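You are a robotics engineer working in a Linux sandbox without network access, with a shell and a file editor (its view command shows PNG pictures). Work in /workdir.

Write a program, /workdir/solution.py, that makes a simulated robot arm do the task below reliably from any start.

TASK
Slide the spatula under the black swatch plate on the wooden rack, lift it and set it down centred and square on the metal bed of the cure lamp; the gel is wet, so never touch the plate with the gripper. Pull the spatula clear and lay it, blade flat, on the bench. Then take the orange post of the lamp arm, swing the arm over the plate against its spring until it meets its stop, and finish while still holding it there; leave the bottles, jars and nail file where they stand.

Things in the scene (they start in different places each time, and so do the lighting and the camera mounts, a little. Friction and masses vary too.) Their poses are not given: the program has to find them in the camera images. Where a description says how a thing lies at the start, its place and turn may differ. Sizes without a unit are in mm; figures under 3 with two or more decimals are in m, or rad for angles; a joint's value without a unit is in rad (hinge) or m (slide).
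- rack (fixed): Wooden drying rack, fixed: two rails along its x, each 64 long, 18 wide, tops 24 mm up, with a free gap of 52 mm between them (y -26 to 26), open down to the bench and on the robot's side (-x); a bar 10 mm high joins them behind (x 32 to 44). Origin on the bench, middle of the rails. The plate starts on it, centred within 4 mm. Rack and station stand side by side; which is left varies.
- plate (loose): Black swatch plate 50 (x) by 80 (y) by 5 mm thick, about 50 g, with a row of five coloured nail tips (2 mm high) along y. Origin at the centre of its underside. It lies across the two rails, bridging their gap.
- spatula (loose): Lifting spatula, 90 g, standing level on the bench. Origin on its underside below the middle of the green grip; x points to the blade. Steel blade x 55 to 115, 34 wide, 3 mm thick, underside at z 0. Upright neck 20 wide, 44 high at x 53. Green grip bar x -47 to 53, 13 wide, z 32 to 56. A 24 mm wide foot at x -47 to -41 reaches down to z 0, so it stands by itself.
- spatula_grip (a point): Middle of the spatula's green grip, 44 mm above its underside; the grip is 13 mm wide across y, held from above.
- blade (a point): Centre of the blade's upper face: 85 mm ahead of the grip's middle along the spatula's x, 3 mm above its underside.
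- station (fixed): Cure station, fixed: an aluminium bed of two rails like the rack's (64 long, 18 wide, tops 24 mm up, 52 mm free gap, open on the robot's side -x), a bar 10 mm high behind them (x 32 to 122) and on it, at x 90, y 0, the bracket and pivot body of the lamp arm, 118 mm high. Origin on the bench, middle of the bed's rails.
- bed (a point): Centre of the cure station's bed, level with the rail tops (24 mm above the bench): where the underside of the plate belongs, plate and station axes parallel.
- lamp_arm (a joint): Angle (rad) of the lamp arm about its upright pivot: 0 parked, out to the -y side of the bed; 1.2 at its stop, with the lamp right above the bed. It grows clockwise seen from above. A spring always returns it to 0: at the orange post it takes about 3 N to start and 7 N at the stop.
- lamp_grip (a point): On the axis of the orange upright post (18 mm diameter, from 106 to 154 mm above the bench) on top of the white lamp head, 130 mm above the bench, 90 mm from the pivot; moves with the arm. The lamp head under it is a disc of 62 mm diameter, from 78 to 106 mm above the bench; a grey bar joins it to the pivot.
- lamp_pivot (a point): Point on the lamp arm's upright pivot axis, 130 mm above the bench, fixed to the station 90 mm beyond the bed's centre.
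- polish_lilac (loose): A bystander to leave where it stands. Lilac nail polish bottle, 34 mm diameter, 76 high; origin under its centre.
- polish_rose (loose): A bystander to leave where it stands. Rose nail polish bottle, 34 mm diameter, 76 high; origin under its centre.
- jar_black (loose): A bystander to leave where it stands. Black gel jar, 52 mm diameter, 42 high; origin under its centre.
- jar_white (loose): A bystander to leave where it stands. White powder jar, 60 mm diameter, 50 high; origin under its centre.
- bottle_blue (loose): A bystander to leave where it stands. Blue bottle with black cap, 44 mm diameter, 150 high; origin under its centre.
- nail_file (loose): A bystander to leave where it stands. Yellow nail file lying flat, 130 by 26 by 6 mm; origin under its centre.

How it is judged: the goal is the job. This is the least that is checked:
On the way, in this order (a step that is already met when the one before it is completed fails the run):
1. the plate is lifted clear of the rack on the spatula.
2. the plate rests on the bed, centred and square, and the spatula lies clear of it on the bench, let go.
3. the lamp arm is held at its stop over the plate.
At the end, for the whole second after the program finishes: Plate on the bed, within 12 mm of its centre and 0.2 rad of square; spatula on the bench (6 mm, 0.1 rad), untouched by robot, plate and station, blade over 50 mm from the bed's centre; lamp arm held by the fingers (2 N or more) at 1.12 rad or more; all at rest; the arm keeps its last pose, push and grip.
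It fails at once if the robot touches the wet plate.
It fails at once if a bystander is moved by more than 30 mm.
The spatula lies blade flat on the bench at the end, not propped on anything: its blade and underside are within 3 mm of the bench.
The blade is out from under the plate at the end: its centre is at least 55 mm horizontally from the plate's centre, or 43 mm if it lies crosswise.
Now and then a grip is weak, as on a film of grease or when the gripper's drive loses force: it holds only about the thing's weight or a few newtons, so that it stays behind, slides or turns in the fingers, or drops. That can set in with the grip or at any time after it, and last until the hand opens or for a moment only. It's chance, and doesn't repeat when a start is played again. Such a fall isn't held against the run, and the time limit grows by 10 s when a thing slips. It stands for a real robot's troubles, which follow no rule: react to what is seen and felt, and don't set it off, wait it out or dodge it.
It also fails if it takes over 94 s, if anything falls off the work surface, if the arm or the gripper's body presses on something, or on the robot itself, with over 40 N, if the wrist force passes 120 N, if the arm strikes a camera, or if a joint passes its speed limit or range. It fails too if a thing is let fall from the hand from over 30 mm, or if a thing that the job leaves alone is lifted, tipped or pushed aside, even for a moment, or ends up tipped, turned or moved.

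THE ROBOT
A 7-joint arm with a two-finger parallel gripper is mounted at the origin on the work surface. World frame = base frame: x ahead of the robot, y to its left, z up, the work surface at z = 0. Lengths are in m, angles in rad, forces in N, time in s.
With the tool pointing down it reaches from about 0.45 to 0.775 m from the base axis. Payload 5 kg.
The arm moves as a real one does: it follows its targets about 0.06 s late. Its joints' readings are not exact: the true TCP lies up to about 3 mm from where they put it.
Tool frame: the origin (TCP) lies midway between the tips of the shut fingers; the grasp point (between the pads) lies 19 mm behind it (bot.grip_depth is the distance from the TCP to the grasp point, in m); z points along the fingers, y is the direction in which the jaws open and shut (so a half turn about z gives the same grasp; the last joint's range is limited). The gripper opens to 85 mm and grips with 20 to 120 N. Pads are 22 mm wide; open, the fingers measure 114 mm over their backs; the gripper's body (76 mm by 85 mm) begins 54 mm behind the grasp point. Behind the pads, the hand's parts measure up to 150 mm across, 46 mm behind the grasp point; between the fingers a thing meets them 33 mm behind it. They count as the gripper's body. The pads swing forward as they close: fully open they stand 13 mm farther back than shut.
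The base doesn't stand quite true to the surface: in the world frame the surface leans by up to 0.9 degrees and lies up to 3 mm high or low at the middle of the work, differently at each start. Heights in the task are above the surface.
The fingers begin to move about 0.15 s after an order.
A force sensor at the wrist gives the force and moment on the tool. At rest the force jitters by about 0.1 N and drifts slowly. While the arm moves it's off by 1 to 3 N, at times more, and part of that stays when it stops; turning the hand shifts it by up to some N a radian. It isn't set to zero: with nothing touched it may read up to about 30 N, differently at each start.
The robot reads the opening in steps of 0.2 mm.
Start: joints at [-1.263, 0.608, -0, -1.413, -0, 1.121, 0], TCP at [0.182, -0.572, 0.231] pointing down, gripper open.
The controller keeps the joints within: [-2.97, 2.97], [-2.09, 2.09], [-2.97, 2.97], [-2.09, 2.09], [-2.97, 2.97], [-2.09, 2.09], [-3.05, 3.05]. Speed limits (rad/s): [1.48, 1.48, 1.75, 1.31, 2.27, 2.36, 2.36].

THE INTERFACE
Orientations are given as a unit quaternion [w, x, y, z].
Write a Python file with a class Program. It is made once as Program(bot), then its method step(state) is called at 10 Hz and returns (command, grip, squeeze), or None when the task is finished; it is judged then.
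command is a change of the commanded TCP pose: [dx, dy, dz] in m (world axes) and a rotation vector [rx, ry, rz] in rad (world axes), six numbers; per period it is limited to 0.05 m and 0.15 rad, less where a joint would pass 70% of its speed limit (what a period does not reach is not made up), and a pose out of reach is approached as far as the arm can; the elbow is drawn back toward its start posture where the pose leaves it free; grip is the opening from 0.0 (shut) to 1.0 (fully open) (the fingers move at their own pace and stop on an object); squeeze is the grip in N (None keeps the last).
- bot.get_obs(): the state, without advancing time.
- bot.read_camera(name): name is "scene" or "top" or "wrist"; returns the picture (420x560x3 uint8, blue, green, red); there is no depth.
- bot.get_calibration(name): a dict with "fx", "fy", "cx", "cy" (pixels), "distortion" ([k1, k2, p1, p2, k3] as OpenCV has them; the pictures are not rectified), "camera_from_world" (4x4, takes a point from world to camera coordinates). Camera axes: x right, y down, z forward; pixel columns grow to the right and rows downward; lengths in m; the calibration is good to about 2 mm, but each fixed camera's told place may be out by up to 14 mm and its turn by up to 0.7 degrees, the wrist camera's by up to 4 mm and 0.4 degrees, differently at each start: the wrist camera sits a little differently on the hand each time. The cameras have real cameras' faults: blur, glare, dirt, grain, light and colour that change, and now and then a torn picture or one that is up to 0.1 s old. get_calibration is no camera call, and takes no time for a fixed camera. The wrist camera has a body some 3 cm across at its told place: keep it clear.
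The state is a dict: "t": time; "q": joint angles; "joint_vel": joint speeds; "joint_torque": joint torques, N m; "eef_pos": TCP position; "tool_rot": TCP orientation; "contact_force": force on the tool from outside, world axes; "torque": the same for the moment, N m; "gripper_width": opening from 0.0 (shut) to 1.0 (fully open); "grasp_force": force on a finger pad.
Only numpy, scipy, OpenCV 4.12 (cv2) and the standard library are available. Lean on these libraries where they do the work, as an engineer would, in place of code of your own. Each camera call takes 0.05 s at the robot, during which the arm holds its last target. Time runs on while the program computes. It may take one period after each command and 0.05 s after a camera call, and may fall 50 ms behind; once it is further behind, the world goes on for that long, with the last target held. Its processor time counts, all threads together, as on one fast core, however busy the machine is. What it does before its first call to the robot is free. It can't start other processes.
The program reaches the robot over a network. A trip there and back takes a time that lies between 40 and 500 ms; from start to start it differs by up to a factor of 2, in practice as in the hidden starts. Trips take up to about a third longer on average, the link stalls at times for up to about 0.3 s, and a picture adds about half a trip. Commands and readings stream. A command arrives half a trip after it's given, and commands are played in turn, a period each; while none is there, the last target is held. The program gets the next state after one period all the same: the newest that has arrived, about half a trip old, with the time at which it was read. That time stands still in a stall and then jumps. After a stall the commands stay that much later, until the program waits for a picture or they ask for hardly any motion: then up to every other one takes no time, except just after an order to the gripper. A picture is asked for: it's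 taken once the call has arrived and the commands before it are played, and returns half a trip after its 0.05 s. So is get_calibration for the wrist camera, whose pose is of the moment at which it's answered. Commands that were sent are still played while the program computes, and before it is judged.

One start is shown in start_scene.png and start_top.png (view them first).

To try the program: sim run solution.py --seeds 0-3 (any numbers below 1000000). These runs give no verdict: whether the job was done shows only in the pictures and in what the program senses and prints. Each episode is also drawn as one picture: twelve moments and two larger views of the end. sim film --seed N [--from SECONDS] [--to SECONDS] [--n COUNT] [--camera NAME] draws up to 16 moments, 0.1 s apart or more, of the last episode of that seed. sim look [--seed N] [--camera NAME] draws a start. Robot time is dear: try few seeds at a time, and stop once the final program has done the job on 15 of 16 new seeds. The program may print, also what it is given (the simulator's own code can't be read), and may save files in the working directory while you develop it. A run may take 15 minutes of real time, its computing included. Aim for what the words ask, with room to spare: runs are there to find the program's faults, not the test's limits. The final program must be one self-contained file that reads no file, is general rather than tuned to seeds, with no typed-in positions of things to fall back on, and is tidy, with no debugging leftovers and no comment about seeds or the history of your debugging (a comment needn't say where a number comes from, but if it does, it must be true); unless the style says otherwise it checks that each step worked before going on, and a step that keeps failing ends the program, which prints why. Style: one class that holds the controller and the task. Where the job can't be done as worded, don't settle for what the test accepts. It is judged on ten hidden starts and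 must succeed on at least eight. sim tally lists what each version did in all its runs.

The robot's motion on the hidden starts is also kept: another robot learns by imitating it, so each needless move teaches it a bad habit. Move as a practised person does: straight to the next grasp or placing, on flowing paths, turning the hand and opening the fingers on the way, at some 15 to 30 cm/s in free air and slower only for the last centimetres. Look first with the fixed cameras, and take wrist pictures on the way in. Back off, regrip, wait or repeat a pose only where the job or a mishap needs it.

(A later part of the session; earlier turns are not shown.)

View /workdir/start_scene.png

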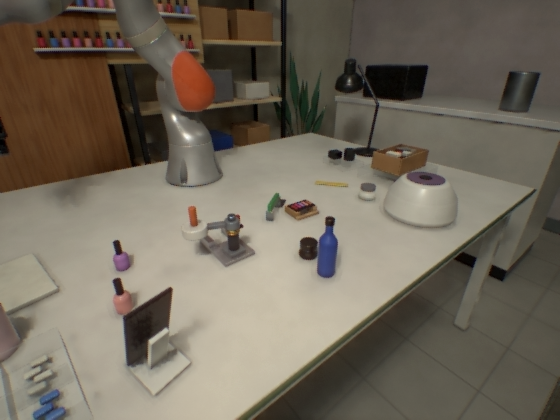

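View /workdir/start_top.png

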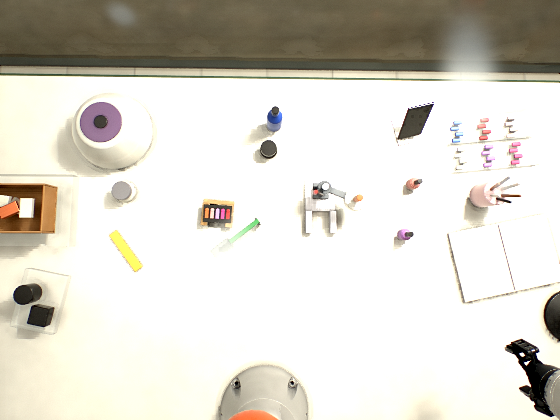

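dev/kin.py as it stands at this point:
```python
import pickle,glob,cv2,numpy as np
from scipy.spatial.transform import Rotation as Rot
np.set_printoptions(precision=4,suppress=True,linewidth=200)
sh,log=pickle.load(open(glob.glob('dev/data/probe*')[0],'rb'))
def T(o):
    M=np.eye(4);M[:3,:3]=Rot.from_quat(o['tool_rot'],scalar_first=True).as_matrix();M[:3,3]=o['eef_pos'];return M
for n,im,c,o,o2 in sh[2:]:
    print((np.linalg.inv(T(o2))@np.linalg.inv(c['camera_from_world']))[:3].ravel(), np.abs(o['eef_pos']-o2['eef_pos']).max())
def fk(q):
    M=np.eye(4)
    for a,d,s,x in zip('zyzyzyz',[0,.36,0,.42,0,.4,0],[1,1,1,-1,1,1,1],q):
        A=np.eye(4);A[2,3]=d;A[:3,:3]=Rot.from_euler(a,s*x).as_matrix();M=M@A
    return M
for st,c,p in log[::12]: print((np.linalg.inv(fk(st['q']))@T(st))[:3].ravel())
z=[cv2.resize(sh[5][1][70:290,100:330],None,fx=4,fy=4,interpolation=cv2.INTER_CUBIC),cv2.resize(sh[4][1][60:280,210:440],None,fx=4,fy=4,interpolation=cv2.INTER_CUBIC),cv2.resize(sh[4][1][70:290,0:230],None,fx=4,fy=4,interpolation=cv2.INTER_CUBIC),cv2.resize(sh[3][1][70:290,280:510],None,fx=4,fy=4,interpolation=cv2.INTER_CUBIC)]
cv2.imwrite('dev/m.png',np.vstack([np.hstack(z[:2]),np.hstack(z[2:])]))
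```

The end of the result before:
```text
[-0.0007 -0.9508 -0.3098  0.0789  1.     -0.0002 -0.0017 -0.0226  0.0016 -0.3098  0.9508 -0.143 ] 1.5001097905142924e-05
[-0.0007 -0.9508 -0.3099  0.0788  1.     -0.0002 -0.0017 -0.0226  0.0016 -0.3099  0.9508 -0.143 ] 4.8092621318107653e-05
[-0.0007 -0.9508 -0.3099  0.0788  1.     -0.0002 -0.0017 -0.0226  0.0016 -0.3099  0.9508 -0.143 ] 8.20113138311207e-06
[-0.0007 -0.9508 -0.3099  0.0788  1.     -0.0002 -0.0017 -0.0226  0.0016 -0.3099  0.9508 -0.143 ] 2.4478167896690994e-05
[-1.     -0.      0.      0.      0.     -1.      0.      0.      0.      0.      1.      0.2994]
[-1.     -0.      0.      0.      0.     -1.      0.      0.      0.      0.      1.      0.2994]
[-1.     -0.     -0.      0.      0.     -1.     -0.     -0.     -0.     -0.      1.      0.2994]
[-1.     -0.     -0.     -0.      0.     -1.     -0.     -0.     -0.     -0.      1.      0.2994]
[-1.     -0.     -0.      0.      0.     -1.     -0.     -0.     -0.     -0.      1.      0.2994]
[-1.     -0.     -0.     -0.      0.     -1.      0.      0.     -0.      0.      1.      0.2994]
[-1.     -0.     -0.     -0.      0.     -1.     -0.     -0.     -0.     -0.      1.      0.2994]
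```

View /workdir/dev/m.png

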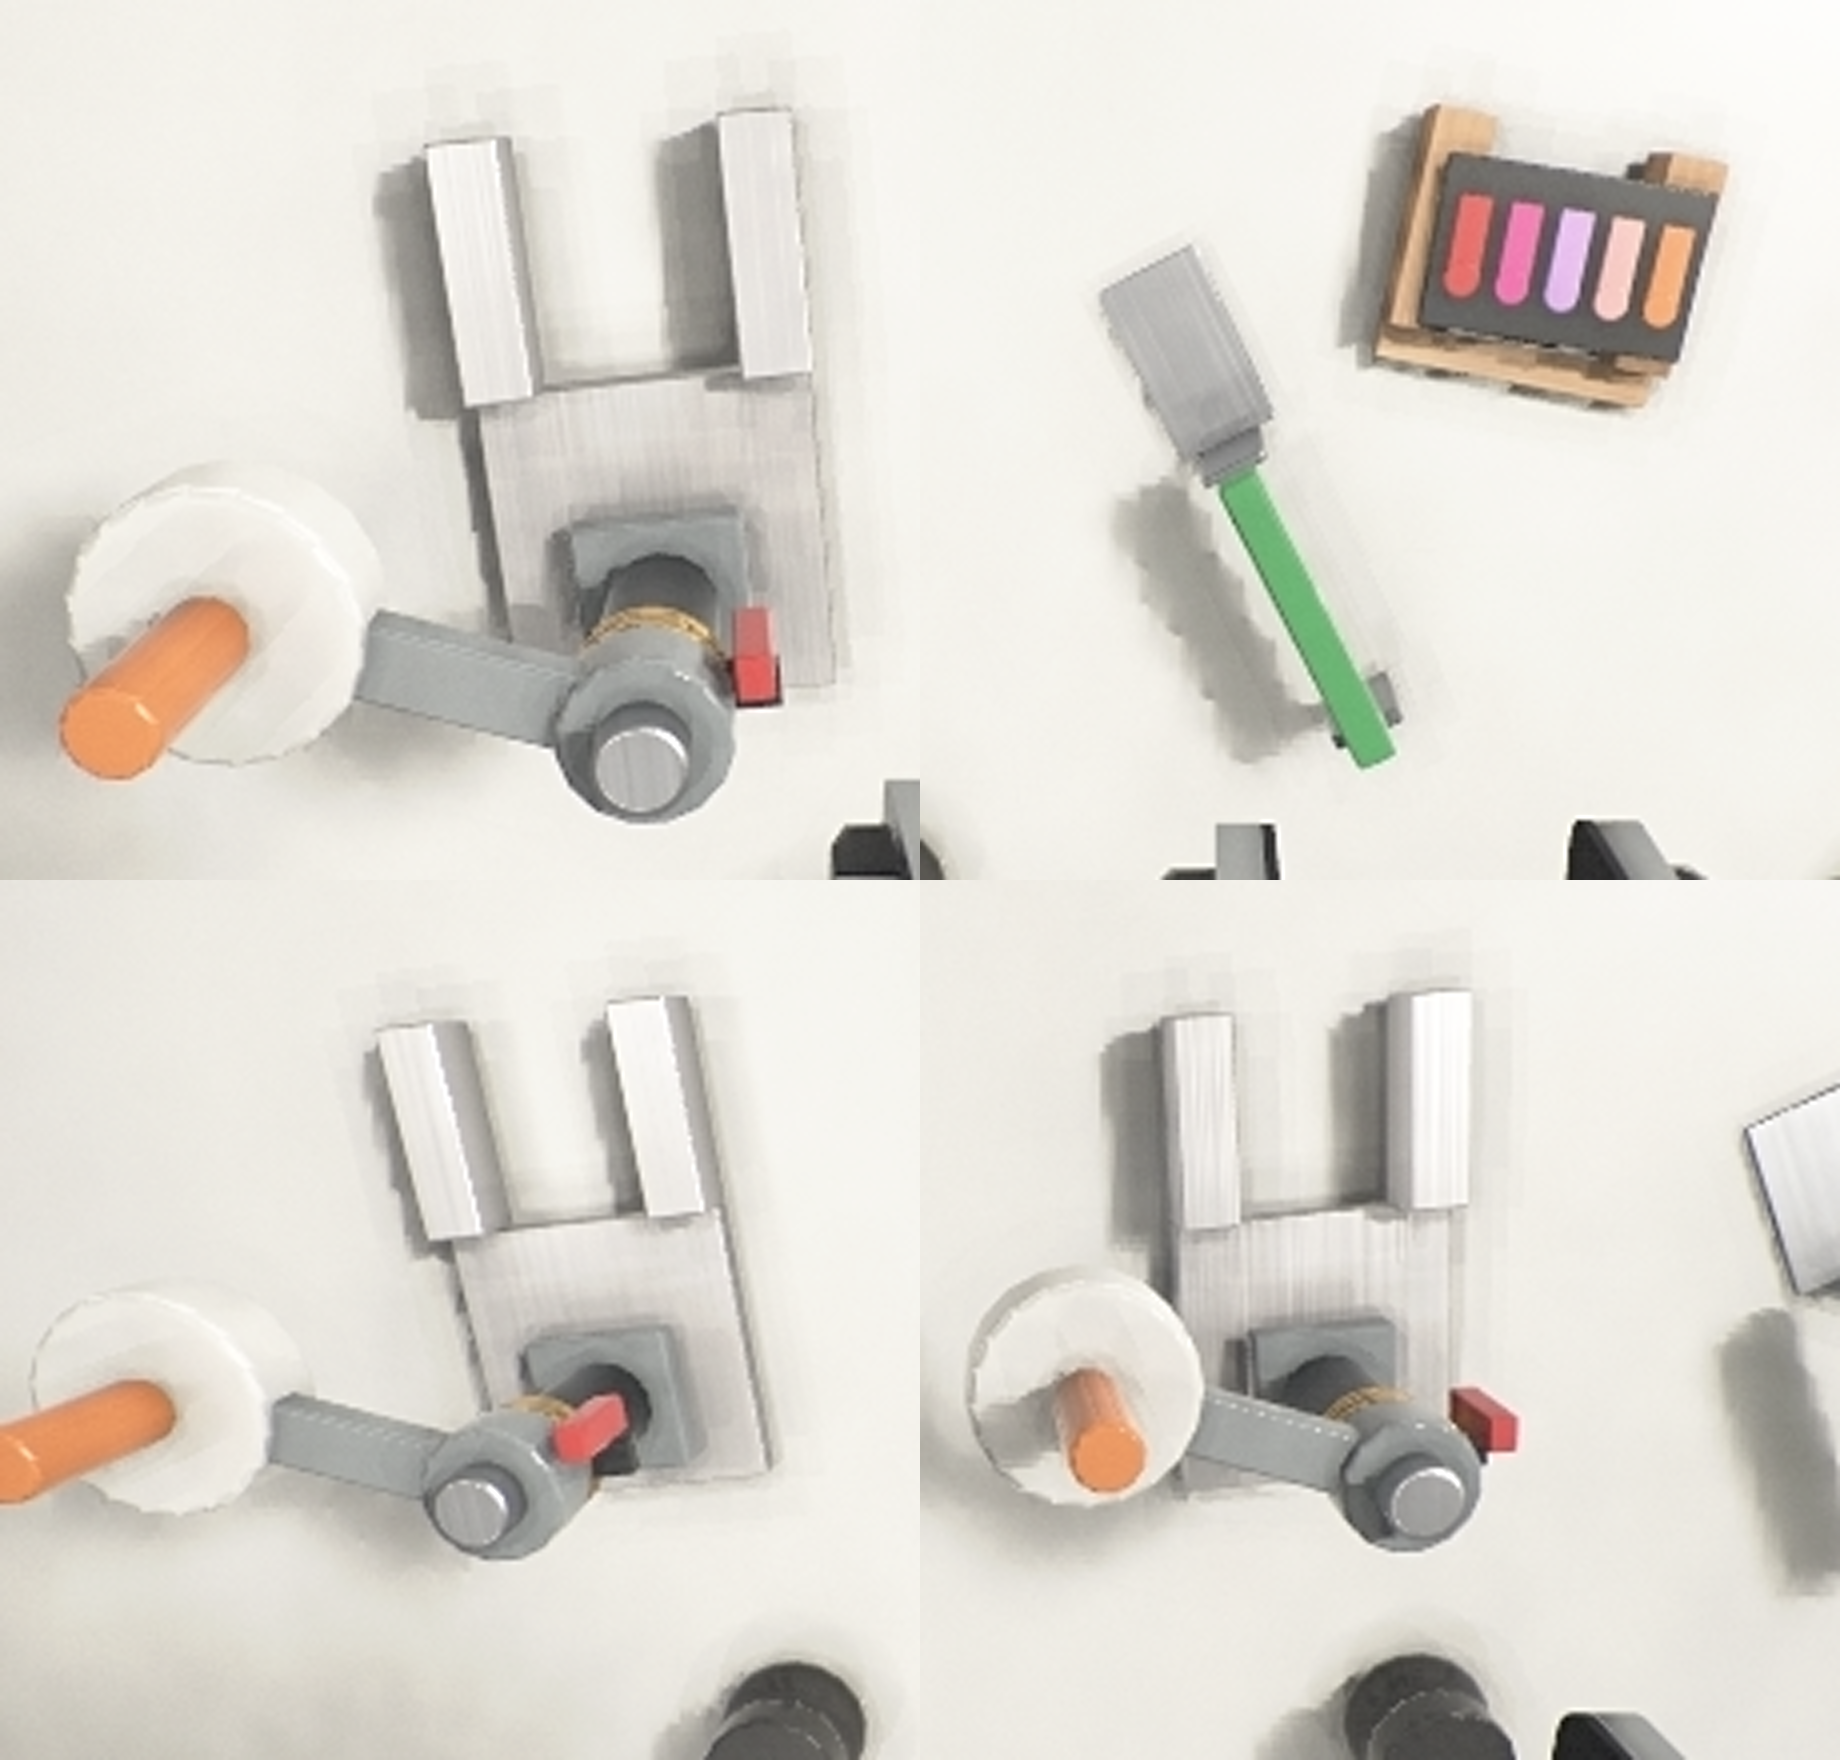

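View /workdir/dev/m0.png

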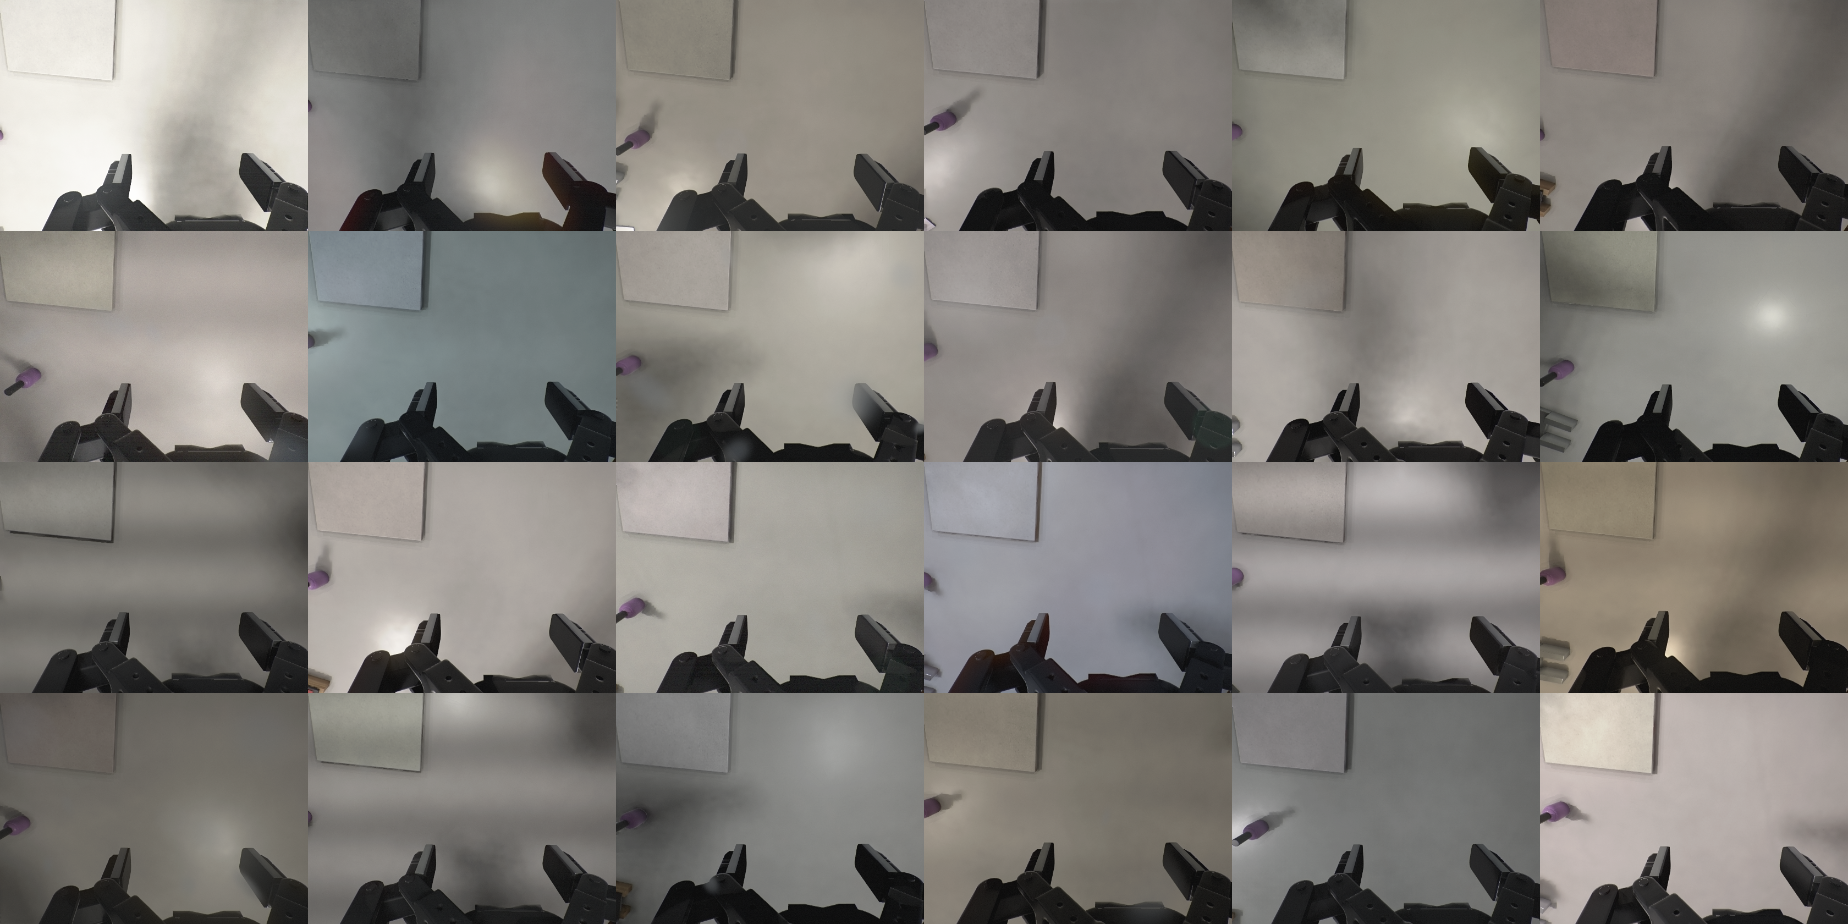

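```bash
cd /workdir; time (for s in $(seq 24 159); do p=$(sim look --seed $s --camera top | awk '{print $2}'); mv $p dev/looks/top_$s.png; done); sim tally
```

```bash
cd /workdir; cat > dev/part_head.py <<'E'
"""Move a wet swatch plate from its rack to the cure lamp on a spatula, then hold the lamp over it.

Cameras, hand, bench and things are nodes of a small scene graph whose errors share one Kalman
filter. Each picture corrects it by fitting the things' known shapes to the picture's edges. The
task is a generator that yields one command a period and checks every step by sight or by feel.
"""
from collections import namedtuple
from itertools import product

import cv2
import numpy as np
from scipy.ndimage import gaussian_filter1d, maximum_filter
from scipy.spatial.transform import Rotation

cv2.setNumThreads(1)

MM = 1e-3
PERIOD = 0.1

# ---------------------------------------------------------------- shapes (mm, each in its own frame)
# Every part is an upright convex prism. Its cue says how its outline shows in a picture.
Part = namedtuple("Part", "outline low high cue")
Shape = namedtuple("Shape", "planes starts points tangents faces cues smooth")
View = namedtuple("View", "camera matrix distortion layers slopes fields floors")
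CUES = ("edge", "dark", "light", "green", "warm", "blue", "pink")

LAMP_RADIUS, LAMP_STOP = 90 * MM, 1.2
POST_X, POST_Y = 90 - 90 * np.cos(LAMP_STOP), -90 * np.sin(LAMP_STOP)


def box(x0, x1, y0, y1, low, high, cue=None):
    return Part(np.array([(x0, y0), (x1, y0), (x1, y1), (x0, y1)], float), low, high, cue)


def disc(x, y, radius, low, high, cue=None):
    angles = np.arange(16) * np.pi / 8
    return Part(np.c_[x + radius * np.cos(angles), y + radius * np.sin(angles)], low, high, cue)


def turned(part, angle, x, y):
    c, s = np.cos(angle), np.sin(angle)
    return part._replace(outline=part.outline @ [[c, s], [-s, c]] + (x, y))


def rails(cue):
    return [box(-32, 32, 26, 44, 0, 24, cue), box(-32, 32, -44, -26, 0, 24, cue)]


PARTS = {
    "rack": rails("warm") + [box(32, 44, -44, 44, 0, 10, "warm")],
    "plate": [box(-25, 25, -40, 40, 0, 5, "dark")]
    + [box(-15, 14, y - 4.5, y + 4.5, 5, 7, "light") for y in 14.5 * np.arange(-2, 3)],
    "spatula": [box(-47, 53, -6.5, 6.5, 32, 56, "green"), box(55, 115, -17, 17, 0, 3, "edge"),
                box(51, 55, -10, 10, 0, 44, "edge"), box(-47, -41, -12, 12, 0, 32)],
    "station": rails("edge") + [
        box(32, 122, -44, 44, 0, 10, "edge"), box(70, 110, -20, 20, 10, 22), disc(90, 0, 13, 22, 84),
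        disc(90, 0, 18, 84, 106, "edge"), disc(90, 0, 9, 106, 118, "edge"), box(68, 90, 17, 29, 70, 104),
        turned(box(-60, -17, -9, 9, 90, 102, "edge"), LAMP_STOP, 90, 0),
        disc(POST_X, POST_Y, 31, 78, 106, "edge"), disc(POST_X, POST_Y, 9, 106, 154, "warm")],
    "jar": [disc(0, 0, 26, 0, 42, "dark")],
    "bottle": [disc(0, 0, 22, 0, 100, "blue"), disc(0, 0, 16, 100, 150)],
}


def hand_parts(opening):
    """The gripper in the hand frame: origin at the TCP, z up, x toward the wrist camera."""
    inner, wide = opening / 2, 64 + opening / 8
    parts = [box(-38, 38, -43, 43, 73, 165)]
    for side in (-1, 1):
        parts += [box(-12, 12, *sorted((side * inner, side * (inner + 16))), 0, 45),
                  box(-19, 19, *sorted((side * inner, side * (inner + 32))), 40, 55),
                  box(-19, 19, *sorted((side * inner, side * wide)), 55, 100)]
    return parts


def build(parts, spacing=4.0):
    """Turn parts into their bounding planes and into points along their edges, in m."""
    planes, starts, rows = [], [], []
    up = np.array([0.0, 0.0, 1.0])
    for outline, low, high, cue in parts:
        sides = np.roll(outline, -1, 0) - outline
        normals = np.c_[sides[:, 1], -sides[:, 0], np.zeros(len(sides))] / np.hypot(*sides.T)[:, None]
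        starts.append(len(planes))
        planes += [(*n, -MM * n[:2] @ p) for n, p in zip(normals, outline)]
        planes += [(*up, -MM * high), (*-up, MM * low)]
        for i, (p, side) in enumerate(zip(outline, sides)):
            for a, b, other, smooth in (((*p, high), (*p + side, high), up, False),
                                        ((*p, low), (*p + side, low), -up, False),
                                        ((*p, low), (*p, high), normals[i - 1], len(outline) > 4)):
                span = np.subtract(b, a)
                length = np.linalg.norm(span)
                count = int(length / spacing + 0.5) or int(len(outline) > 4)
                rows += [(MM * (a + span * (k + 0.5) / count), span / length, (normals[i], other),
                          CUES.index(cue) if cue else -1, smooth) for k in range(count)]
    return Shape(np.array(planes), starts, *map(np.array, zip(*rows)))


SHAPES = {name: build(parts) for name, parts in PARTS.items()}
NODES = ("bench", "hand", "wrist", "top", "scene") + tuple(SHAPES)


# ---------------------------------------------------------------- geometry
def frame(x=0.0, y=0.0, z=0.0, yaw=0.0):
    return moved(np.eye(4), np.array([x, y, z, 0, 0, yaw], float))


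def moved(pose, twist):
    """The pose shifted and turned in its own axes."""
    step = np.eye(4)
    step[:3, :3], step[:3, 3] = cv2.Rodrigues(twist[3:])[0], twist[:3]
    return pose @ step


def twist_of(pose):
    return np.r_[pose[:3, 3], Rotation.from_matrix(pose[:3, :3]).as_rotvec()]


def yaw_of(pose):
    return np.arctan2(pose[1, 0], pose[0, 0])


def wrap(angle):
    return (angle + np.pi) % (2 * np.pi) - np.pi


def apply(pose, points):
    return points @ pose[:3, :3].T + pose[:3, 3]


def gap(shape, points):
    """A lower bound on each point's distance from the shape; negative inside it."""
    heights = shape.planes[:, :3] @ points.T + shape.planes[:, 3:]
    return np.min([part.max(0) for part in np.split(heights, shape.starts[1:])], 0)


def hidden(shape, points, eye, margin):
    """Whether the shape, grown by the margin, lies between each point and the eye."""
    height = points @ shape.planes[:, :3].T + shape.planes[:, 3] - margin
    rate = (eye - points) @ shape.planes[:, :3].T + 1e-12
    crossing = -height / rate
    enter = np.maximum.reduceat(np.where(rate < 0, crossing, 0), shape.starts, 1)
    leave = np.minimum.reduceat(np.where(rate > 0, crossing, 1), shape.starts, 1)
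    return (np.maximum(enter, 0) < np.minimum(leave, 1)).any(1)


# ---------------------------------------------------------------- pictures
def make_view(camera, picture, calibration):
    """Split a picture into one layer for each cue, with the layers' gradients."""
    white = np.maximum(np.median(picture[::6, ::6].reshape(-1, 3), 0), 20)
    b, g, r = cv2.split(cv2.GaussianBlur(picture.astype(np.float32), (0, 0), 0.7) / white.astype(np.float32))
    grey, value = (b + g + r) / 3, np.maximum(np.maximum(b, g), r)
    layers = (grey, -value, value, g - (r + b) / 2, r - b, b - (r + g) / 2, (r + b) / 2 - g)
    slopes, fields, floors = [], [], []
    for layer in layers[:-1]:
        gx, gy = (cv2.Sobel(layer, cv2.CV_32F, *axis, scale=1 / 8) for axis in ((1, 0), (0, 1)))
        size = cv2.magnitude(gx, gy)
        floors.append(0.012 + 2.5 * float(np.median(size[::6, ::6])))
        slopes.append(cv2.merge((gx, gy)))
        size += floors[-1]
        fields.append(cv2.GaussianBlur(cv2.merge((gx / size, gy / size)), (3, 3), 0))
    c = calibration
    matrix = np.array([[c["fx"], 0, c["cx"]], [0, c["fy"], c["cy"]], [0, 0, 1]])
    return View(camera, matrix, np.asarray(c["distortion"], float), layers, slopes, fields, np.array(floors))


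def project(view, pose, points):
    """Pixels of a thing's points, given its pose in the camera, and their rates per twist of it."""
    pixels, rates = cv2.projectPoints(apply(pose, points), np.zeros(3), np.zeros(3), view.matrix, view.distortion)
    shift = rates[:, 3:6].reshape(-1, 2, 3) @ pose[:3, :3]
    return pixels[:, 0], np.concatenate([shift, np.cross(points[:, None], shift)], 2)


def response(maps, cues, pixels, normals):
    """How well the gradients at the pixels (points x trials x 2) fit each point's edge."""
    out = np.empty(pixels.shape[:2], np.float32)
    for cue in np.unique(cues):
        rows = cues == cue
        slope = cv2.remap(maps[cue], pixels[rows].astype(np.float32, copy=False), None, cv2.INTER_LINEAR)
        nx, ny = normals[rows].T.astype(np.float32)[..., None]
        across = -(slope[..., 0] * nx + slope[..., 1] * ny)
        along = np.abs(slope[..., 0] * ny - slope[..., 1] * nx)
        out[rows] = np.maximum((np.abs(across) if CUES[cue] == "edge" else across) - 0.5 * along, 0)
    return out


class Failure(Exception):
    """A step that keeps failing, or a mishap that cannot be mended."""


E
cat > dev/part_see.py <<'E'
    # ------------------------------------------------------------ scene graph and its filter
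    def slot(self, name):
        return slice(6 * NODES.index(name), 6 * NODES.index(name) + 6)

    def chain(self, name):
        return [name] + self.chain(self.parent[name]) if name else []

    def pose(self, name, base=None):
        if base:
            return np.linalg.inv(self.pose(base)) @ self.pose(name)
        return self.pose(self.parent[name]) @ self.local[name] if name else np.eye(4)

    def jacobian(self, name, base):
        """How the nodes' errors move a node against a base, as a twist in the node's axes."""
        out = np.zeros((6, len(self.cov)))
        for sign, nodes in ((1, self.chain(name)), (-1, self.chain(base))):
            for node in nodes:
                pose = self.pose(node, name)
                turn, lever = pose[:3, :3], np.cross(pose[:3, 3], pose[:3, :3].T).T
                out[:, self.slot(node)] += sign * np.block([[turn, lever], [np.zeros((3, 3)), turn]])
        return out

    def put(self, name, parent, local, sigma):
        """Set a node afresh; sigma is its doubt along x, y, z (mm) and about them (mrad)."""
        self.parent[name], self.local[name] = parent, local
        self.cov[self.slot(name)] = self.cov[:, self.slot(name)] = 0
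        self.loosen(name, sigma)

    def loosen(self, name, sigma):
        self.cov[self.slot(name), self.slot(name)] += np.diag(np.square(np.multiply(sigma, MM)))

    def attach(self, name, parent, sigma):
        """Hand a node over to another parent, keeping its pose and what is known of it."""
        change = np.eye(len(self.cov))
        change[self.slot(name)] = self.jacobian(name, parent)
        self.cov = change @ self.cov @ change.T
        self.local[name], self.parent[name] = self.pose(name, parent), parent
        self.loosen(name, sigma)

    def correct(self, name, base, information, twist):
        """Kalman update with a measured twist of a node against a base."""
        jacobian = self.jacobian(name, base)
        cross = self.cov @ jacobian.T
        gain = cross @ np.linalg.solve(np.eye(6) + information @ jacobian @ cross, information)
        self.cov -= gain @ cross.T
        self.cov = (self.cov + self.cov.T) / 2
        for node in self.local:
            self.local[node] = moved(self.local[node], gain[self.slot(node)] @ twist)

    def seat(self, name, parent, local, sigma):
        """Hand a node over to a support that fixes some of its axes; np.inf marks the free ones."""
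        self.attach(name, parent, 0 * np.ones(6))
        twist = twist_of(np.linalg.inv(self.local[name]) @ local)
        self.correct(name, parent, np.diag(np.multiply(sigma, MM) ** -2.0), twist)

    # ------------------------------------------------------------ seeing
    def edges(self, view, name, pose):
        """A thing's edge points that show at this pose in the camera: points, cues, outward normals."""
        shape = SHAPES[name]
        eye = np.linalg.inv(pose)[:3, 3]
        sight = eye - shape.points
        facing = np.einsum("nij,nj->ni", shape.faces, sight) > 0
        outline = facing[:, 0] != facing[:, 1]
        keep = (shape.cues >= 0) & (outline | facing[:, 0] & (shape.cues == 0) & ~shape.smooth)
        seen = apply(pose, shape.points)
        keep &= (np.abs(seen[:, :2]) < seen[:, 2:]).all(1)
        keep = np.flatnonzero(keep)
        keep = keep[~hidden(shape, shape.points[keep], eye, -0.2 * MM)]
        for other, solid in self.solids(name).items():
            camera = self.pose(view.camera, other)
            keep = keep[~hidden(solid, apply(camera, seen[keep]), camera[:3, 3], (other == "hand") * 3 * MM)]
        if not len(keep):
            return np.zeros((0, 3)), keep, np.zeros((0, 2))
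        pixels, rates = project(view, pose, shape.points[keep])
        along = np.einsum("nij,nj->ni", rates[..., :3], shape.tangents[keep])
        normals = along[:, ::-1] * (1, -1) / (np.hypot(*along.T)[:, None] + 1e-9)
        outward = np.einsum("nij,nj->ni", rates[..., :3], shape.faces[keep].sum(1))
        normals *= np.sign((normals * outward).sum(1))[:, None]
        good = ((pixels > 4) & (pixels < np.subtract(view.layers[0].shape[::-1], 5))).all(1)
        good &= np.hypot(*along.T) > 0.3 * view.matrix[0, 0] / seen[keep, 2]
        return shape.points[keep[good]], shape.cues[keep[good]], normals[good]

    def solids(self, but=None):
        out = {name: shape for name, shape in SHAPES.items() if name != but and name in self.local}
        opening = 5 * round(self.state["gripper_width"] * JAW_SPAN / MM / 5)
        if opening not in self.hands:
            self.hands[opening] = build(hand_parts(opening), 14.0)
        return dict(out, hand=self.hands[opening])

    def scan(self, view, name, pose, cov):
        """Try a grid of poses along the three most doubtful directions; the best score and pose."""
        points, cues, normals = self.edges(view, name, pose)
        if len(points) < 20:
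            return 0.0, pose
        few = np.random.default_rng(0).permutation(len(points))[:120]
        pixels, rates = project(view, pose, points[few])
        values, vectors = np.linalg.eigh(cov + 1e-14 * np.eye(6))
        root = vectors * np.sqrt(np.abs(values))
        _, spread, axes = np.linalg.svd((rates @ root).reshape(-1, 6) / np.sqrt(len(few)), full_matrices=False)
        counts = np.clip(np.ceil(3 * spread[:3] / 1.5), 1, 10).astype(int)
        grid = np.stack(np.meshgrid(*(np.linspace(-3, 3, 2 * n + 1) for n in counts)), -1).reshape(-1, 3)
        grid = grid[(grid ** 2).sum(1) < 13]
        twists = grid @ axes[:3] @ root.T
        trials = pixels.astype(np.float32)[:, None] + twists.astype(np.float32) @ rates.astype(np.float32).swapaxes(1, 2)
        weights = np.where(cues[few] == 0, 1.0, 2.0)
        scores = weights @ response(view.fields, cues[few], trials, normals[few]) / max(weights.sum(), 60)
        best = np.argmax(scores * (1 - 0.005 * (grid ** 2).sum(1)))
        return scores[best], moved(pose, twists[best])

    def refine(self, view, name, prior, cov, pose):
        """Pull a thing's edges onto the picture's; the share that fit, their information and twist."""
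        twist = twist_of(np.linalg.inv(prior) @ pose)
        for reach in (5.0, 3.5, 2.5, 2.0, 2.0):
            if reach > 3:
                points, cues, normals = self.edges(view, name, moved(prior, twist))
                if len(points) < 20:
                    return 0.0, None, None
            pixels, rates = project(view, moved(prior, twist), points)
            offsets = np.arange(-reach, reach + 0.1, 0.25)
            profile = response(view.slopes, cues, pixels[:, None] + offsets[:, None] * normals[:, None], normals)
            profile = gaussian_filter1d(profile, 1.5, axis=1, mode="nearest")
            peaks = np.zeros(profile.shape)
            peaks[:, 1:-1] = profile[:, 1:-1] * (profile[:, 1:-1] > np.maximum(profile[:, :-2], profile[:, 2:]))
            best = np.argmax(peaks * np.exp(-(offsets / reach) ** 2), 1)
            strength = peaks[np.arange(len(best)), best] / view.floors[cues]
            error = offsets[best]
            rows = np.einsum("ni,nij->nj", normals, rates)
            weights = strength / (strength + 1) / (1 + (3 * error / reach) ** 2)
            weights *= np.where(cues == 0, 1.0, 2.0) / (0.5 + len(points) / 40)
            information = rows.T * weights @ rows
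            pull = rows.T * weights @ (error + rows @ twist)
            twist = np.linalg.solve(np.eye(6) + cov @ information, cov @ pull)
        share = np.mean((strength > 0.5) & (np.abs(error) < 1.2))
        return share, information, np.linalg.lstsq(information, pull, rcond=1e-9)[0]

    def track(self, view, name, search=None):
        """Find a thing near where it is believed to be and correct the belief; whether it was there."""
        prior = self.pose(name, view.camera)
        jacobian = self.jacobian(name, view.camera)
        cov = jacobian @ self.cov @ jacobian.T
        _, pose = self.scan(view, name, prior, cov + SEARCH_SLACK if search is None else search)
        share, information, twist = self.refine(view, name, prior, cov, pose)
        if share < MIN_SHARE[name]:
            return False
        self.correct(name, view.camera, information, twist)
        return True

    def spots(self, view, cue, size, height, count):
        """The strongest patches of a cue's colour within reach, as points on the bench's plan."""
        camera = self.pose(view.camera, "bench")
        blur = size * view.matrix[0, 0] / np.linalg.norm(camera[:3, 3] - (camera[0, 3], camera[1, 3], height)) / 4
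        layer = view.layers[CUES.index(cue)]
        layer = cv2.GaussianBlur(layer, (0, 0), blur) - cv2.blur(layer, (int(12 * blur) | 1,) * 2)
        v, u = np.nonzero((layer == maximum_filter(layer, int(6 * blur) | 1)) & (layer > 0.03))
        if not len(u):
            return []
        order = np.argsort(-layer[v, u])
        rays = cv2.undistortPoints(np.c_[u, v][order, None].astype(float), view.matrix, view.distortion)
        rays = np.c_[rays[:, 0], np.ones(len(u))] @ camera[:3, :3].T
        points = camera[:3, 3] + rays * (height - camera[2, 3]) / rays[:, 2:]
        x, y, _ = apply(self.pose("bench"), points).T
        inside = (rays[:, 2] < 0) & (np.hypot(x, y) > 0.28) & (np.hypot(x, y) < 0.95) & (np.abs(y) < x)
        return points[inside][:count]

    def find(self, view, name, height=0.0):
        """Search the whole picture for a thing standing at the given height over the bench."""
        cue, size, mark, count, yaws, sigma = MARKS[name]
        search = np.diag(np.square(np.multiply(sigma, MM)))
        bench = self.pose("bench", view.camera)
        mark = np.multiply(mark, MM)
        tries = [self.scan(view, name, bench @ frame(*spot, yaw) @ frame(*-mark), search)
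                 for spot in self.spots(view, cue, size * MM, mark[2] + height, count) for yaw in yaws]
        before = dict(self.local), dict(self.parent), self.cov.copy()
        if tries:
            pose = np.linalg.inv(bench) @ max(tries, key=lambda t: t[0])[1]
            self.put(name, "bench", frame(*pose[:2, 3], height, yaw_of(pose)), (40, 40, 0.2, 2, 2, 200))
            if self.track(view, name, search / 4):
                return True
        self.local, self.parent, self.cov = before
        return False

E
cat > dev/part_const.py <<'E'
JAW_SPAN = 85 * MM
# For a search of a whole picture: the colour and size of a mark on the thing, the mark's place on it,
# how many such patches and which turns to try, and the doubt (mm, mrad) around each try.
MARKS = {
    "plate": ("pink", 25, (0, -15, 7), 4, (-0.3, 0, 0.3), (3, 5, 0, 0, 0, 60)),
    "spatula": ("green", 20, (3, 0, 50), 2, np.arange(20) * np.pi / 10, (16, 2, 0, 0, 0, 60)),
    "station": ("warm", 18, (POST_X, POST_Y, 140), 8, (-0.3, -0.1, 0.1, 0.3), (4, 4, 0, 0, 0, 40)),
    "jar": ("dark", 52, (0, 0, 35), 4, (0,), (4, 4, 0, 0, 0, 0)),
    "bottle": ("blue", 44, (0, 0, 60), 2, (0,), (7, 7, 0, 0, 0, 0)),
}
MIN_SHARE = {"plate": 0.5, "spatula": 0.45, "station": 0.35, "rack": 0.35, "jar": 0.5, "bottle": 0.4}
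SEARCH_SLACK = np.diag(np.square([1.5 * MM] * 3 + [0.005, 0.005, 0.015]))
E
cat > dev/t_see.py <<'E'
import pickle,glob,sys,time
src=open('dev/part_head.py').read()+open('dev/part_const.py').read()+"class P:\n"+open('dev/part_see.py').read()
exec(src)
np.set_printoptions(precision=2,suppress=True,linewidth=200)
sh,log=pickle.load(open(sorted(glob.glob('dev/data/probe*'))[0],'rb'))
def hand(o):
    M=np.eye(4);M[:3,:3]=Rotation.from_quat(o['tool_rot'],scalar_first=True).as_matrix()@np.diag([1,-1,-1]);M[:3,3]=o['eef_pos'];return M
def new():
    p=P();p.local={};p.parent={};p.cov=np.zeros((6*len(NODES),)*2);p.hands={};p.state=sh[0][3]
    p.put('bench',None,frame(.6),(0,0,2,8,8,0));p.put('hand',None,hand(sh[0][3]),(.7,.7,.7,1,1,1))
    p.put('top',None,np.linalg.inv(sh[0][2]['camera_from_world']),(8,8,8,7,7,7))
    p.put('wrist','hand',np.linalg.inv(sh[2][2]['camera_from_world']@hand(sh[2][3])),(2.3,2.3,2.3,4,4,4))
    return p
def draw(p,v,im,k=3):
    o=cv2.resize(im,None,fx=k,fy=k,interpolation=cv2.INTER_CUBIC)
    for n in SHAPES:
        if n in p.local:
            pts,c,nn=p.edges(v,n,p.pose(n,v.camera))
            if len(pts):
                for u in project(v,p.pose(n,v.camera),pts)[0]: cv2.circle(o,tuple(np.round((u+.5)*k-.5).astype(int).tolist()),1,(255,0,0) if n!='bottle' else (0,0,255),-1)
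    return o
old=P.refine
def ref(s,v,n,*a):
    r=old(s,v,n,*a); s.last=r[0]; return r
P.refine=ref
def top(p,im):
    v=make_view('top',im,sh[0][2]);out={}
    for n in ('plate','spatula','station','jar','bottle'):
        p.last=0;ok=p.find(v,n,.024*(n=='plate'));out[n]=(ok,round(float(p.last),2))
        if n=='plate' and ok:
            p.put('rack','plate',frame(z=-.024),(2.5,2.5,.1,1,1,30));p.attach('rack','bench',np.zeros(6));ok=p.track(v,'rack');out['rack']=(ok,round(float(p.last),2))
    return v,out
if __name__=='__main__':
    p=new();t=time.time();v,out=top(p,sh[0][1]);print(out,time.time()-t)
    ims=[draw(p,v,sh[0][1],6)[500:1760,700:2380]]
    for n,im,c,o,o2 in sh[3:]:
        p.state=o2;p.put('hand',None,hand(o2),(.7,.7,.7,1,1,1));t=time.time();v=make_view('wrist',im,c);print('view',time.time()-t)
        for n in ('spatula','plate','station','rack','jar'):
            t=time.time();ok=p.track(v,n);print(n,ok,round(p.last,2),twist_of(p.pose(n))*1000,round(time.time()-t,3))
        print('bench',twist_of(p.pose('bench'))*1000,p.local['wrist'][:3,3]*1000)
        ims.append(draw(p,v,im))
    cv2.imwrite('dev/m.png',np.vstack([np.hstack(ims[:2])[:1000,:],np.hstack(ims[2:])[:900]]))
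    cv2.imwrite('dev/m0.png',np.vstack([ims[2][200:800],ims[3][200:850]]))
E
OMP_NUM_THREADS=1 python3 dev/t_see.py
```

View /workdir/dev/m0.png

```text
version 1, dev/probe.py: 1 runs, on seeds 0; peak wrist force 2 N, highest fall 0 mm, largest shift of a thing to be left alone 0 mm
The program as it stands hasn't run.

real	5m32.902s
user	0m4.420s
sys	0m1.004s
```

```text
{'plate': (False, 0.35), 'spatula': (True, 0.93), 'station': (True, 0.83), 'jar': (True, 1.0), 'bottle': (True, 0.98)} 0.2806079387664795
view 0.05332231521606445
spatula True 0.67 [  607.13   154.08    -0.17     3.66     6.09 -2662.42] 0.011
Traceback (most recent call last):
  File "/workdir/dev/t_see.py", line 39, in <module>
    t=time.time();ok=p.track(v,n);print(n,ok,round(p.last,2),twist_of(p.pose(n))*1000,round(time.time()-t,3))
                     ~~~~~~~^^^^^
  File "<string>", line 340, in track
  File "<string>", line 212, in pose
  File "<string>", line 213, in pose
KeyError: 'plate'
```

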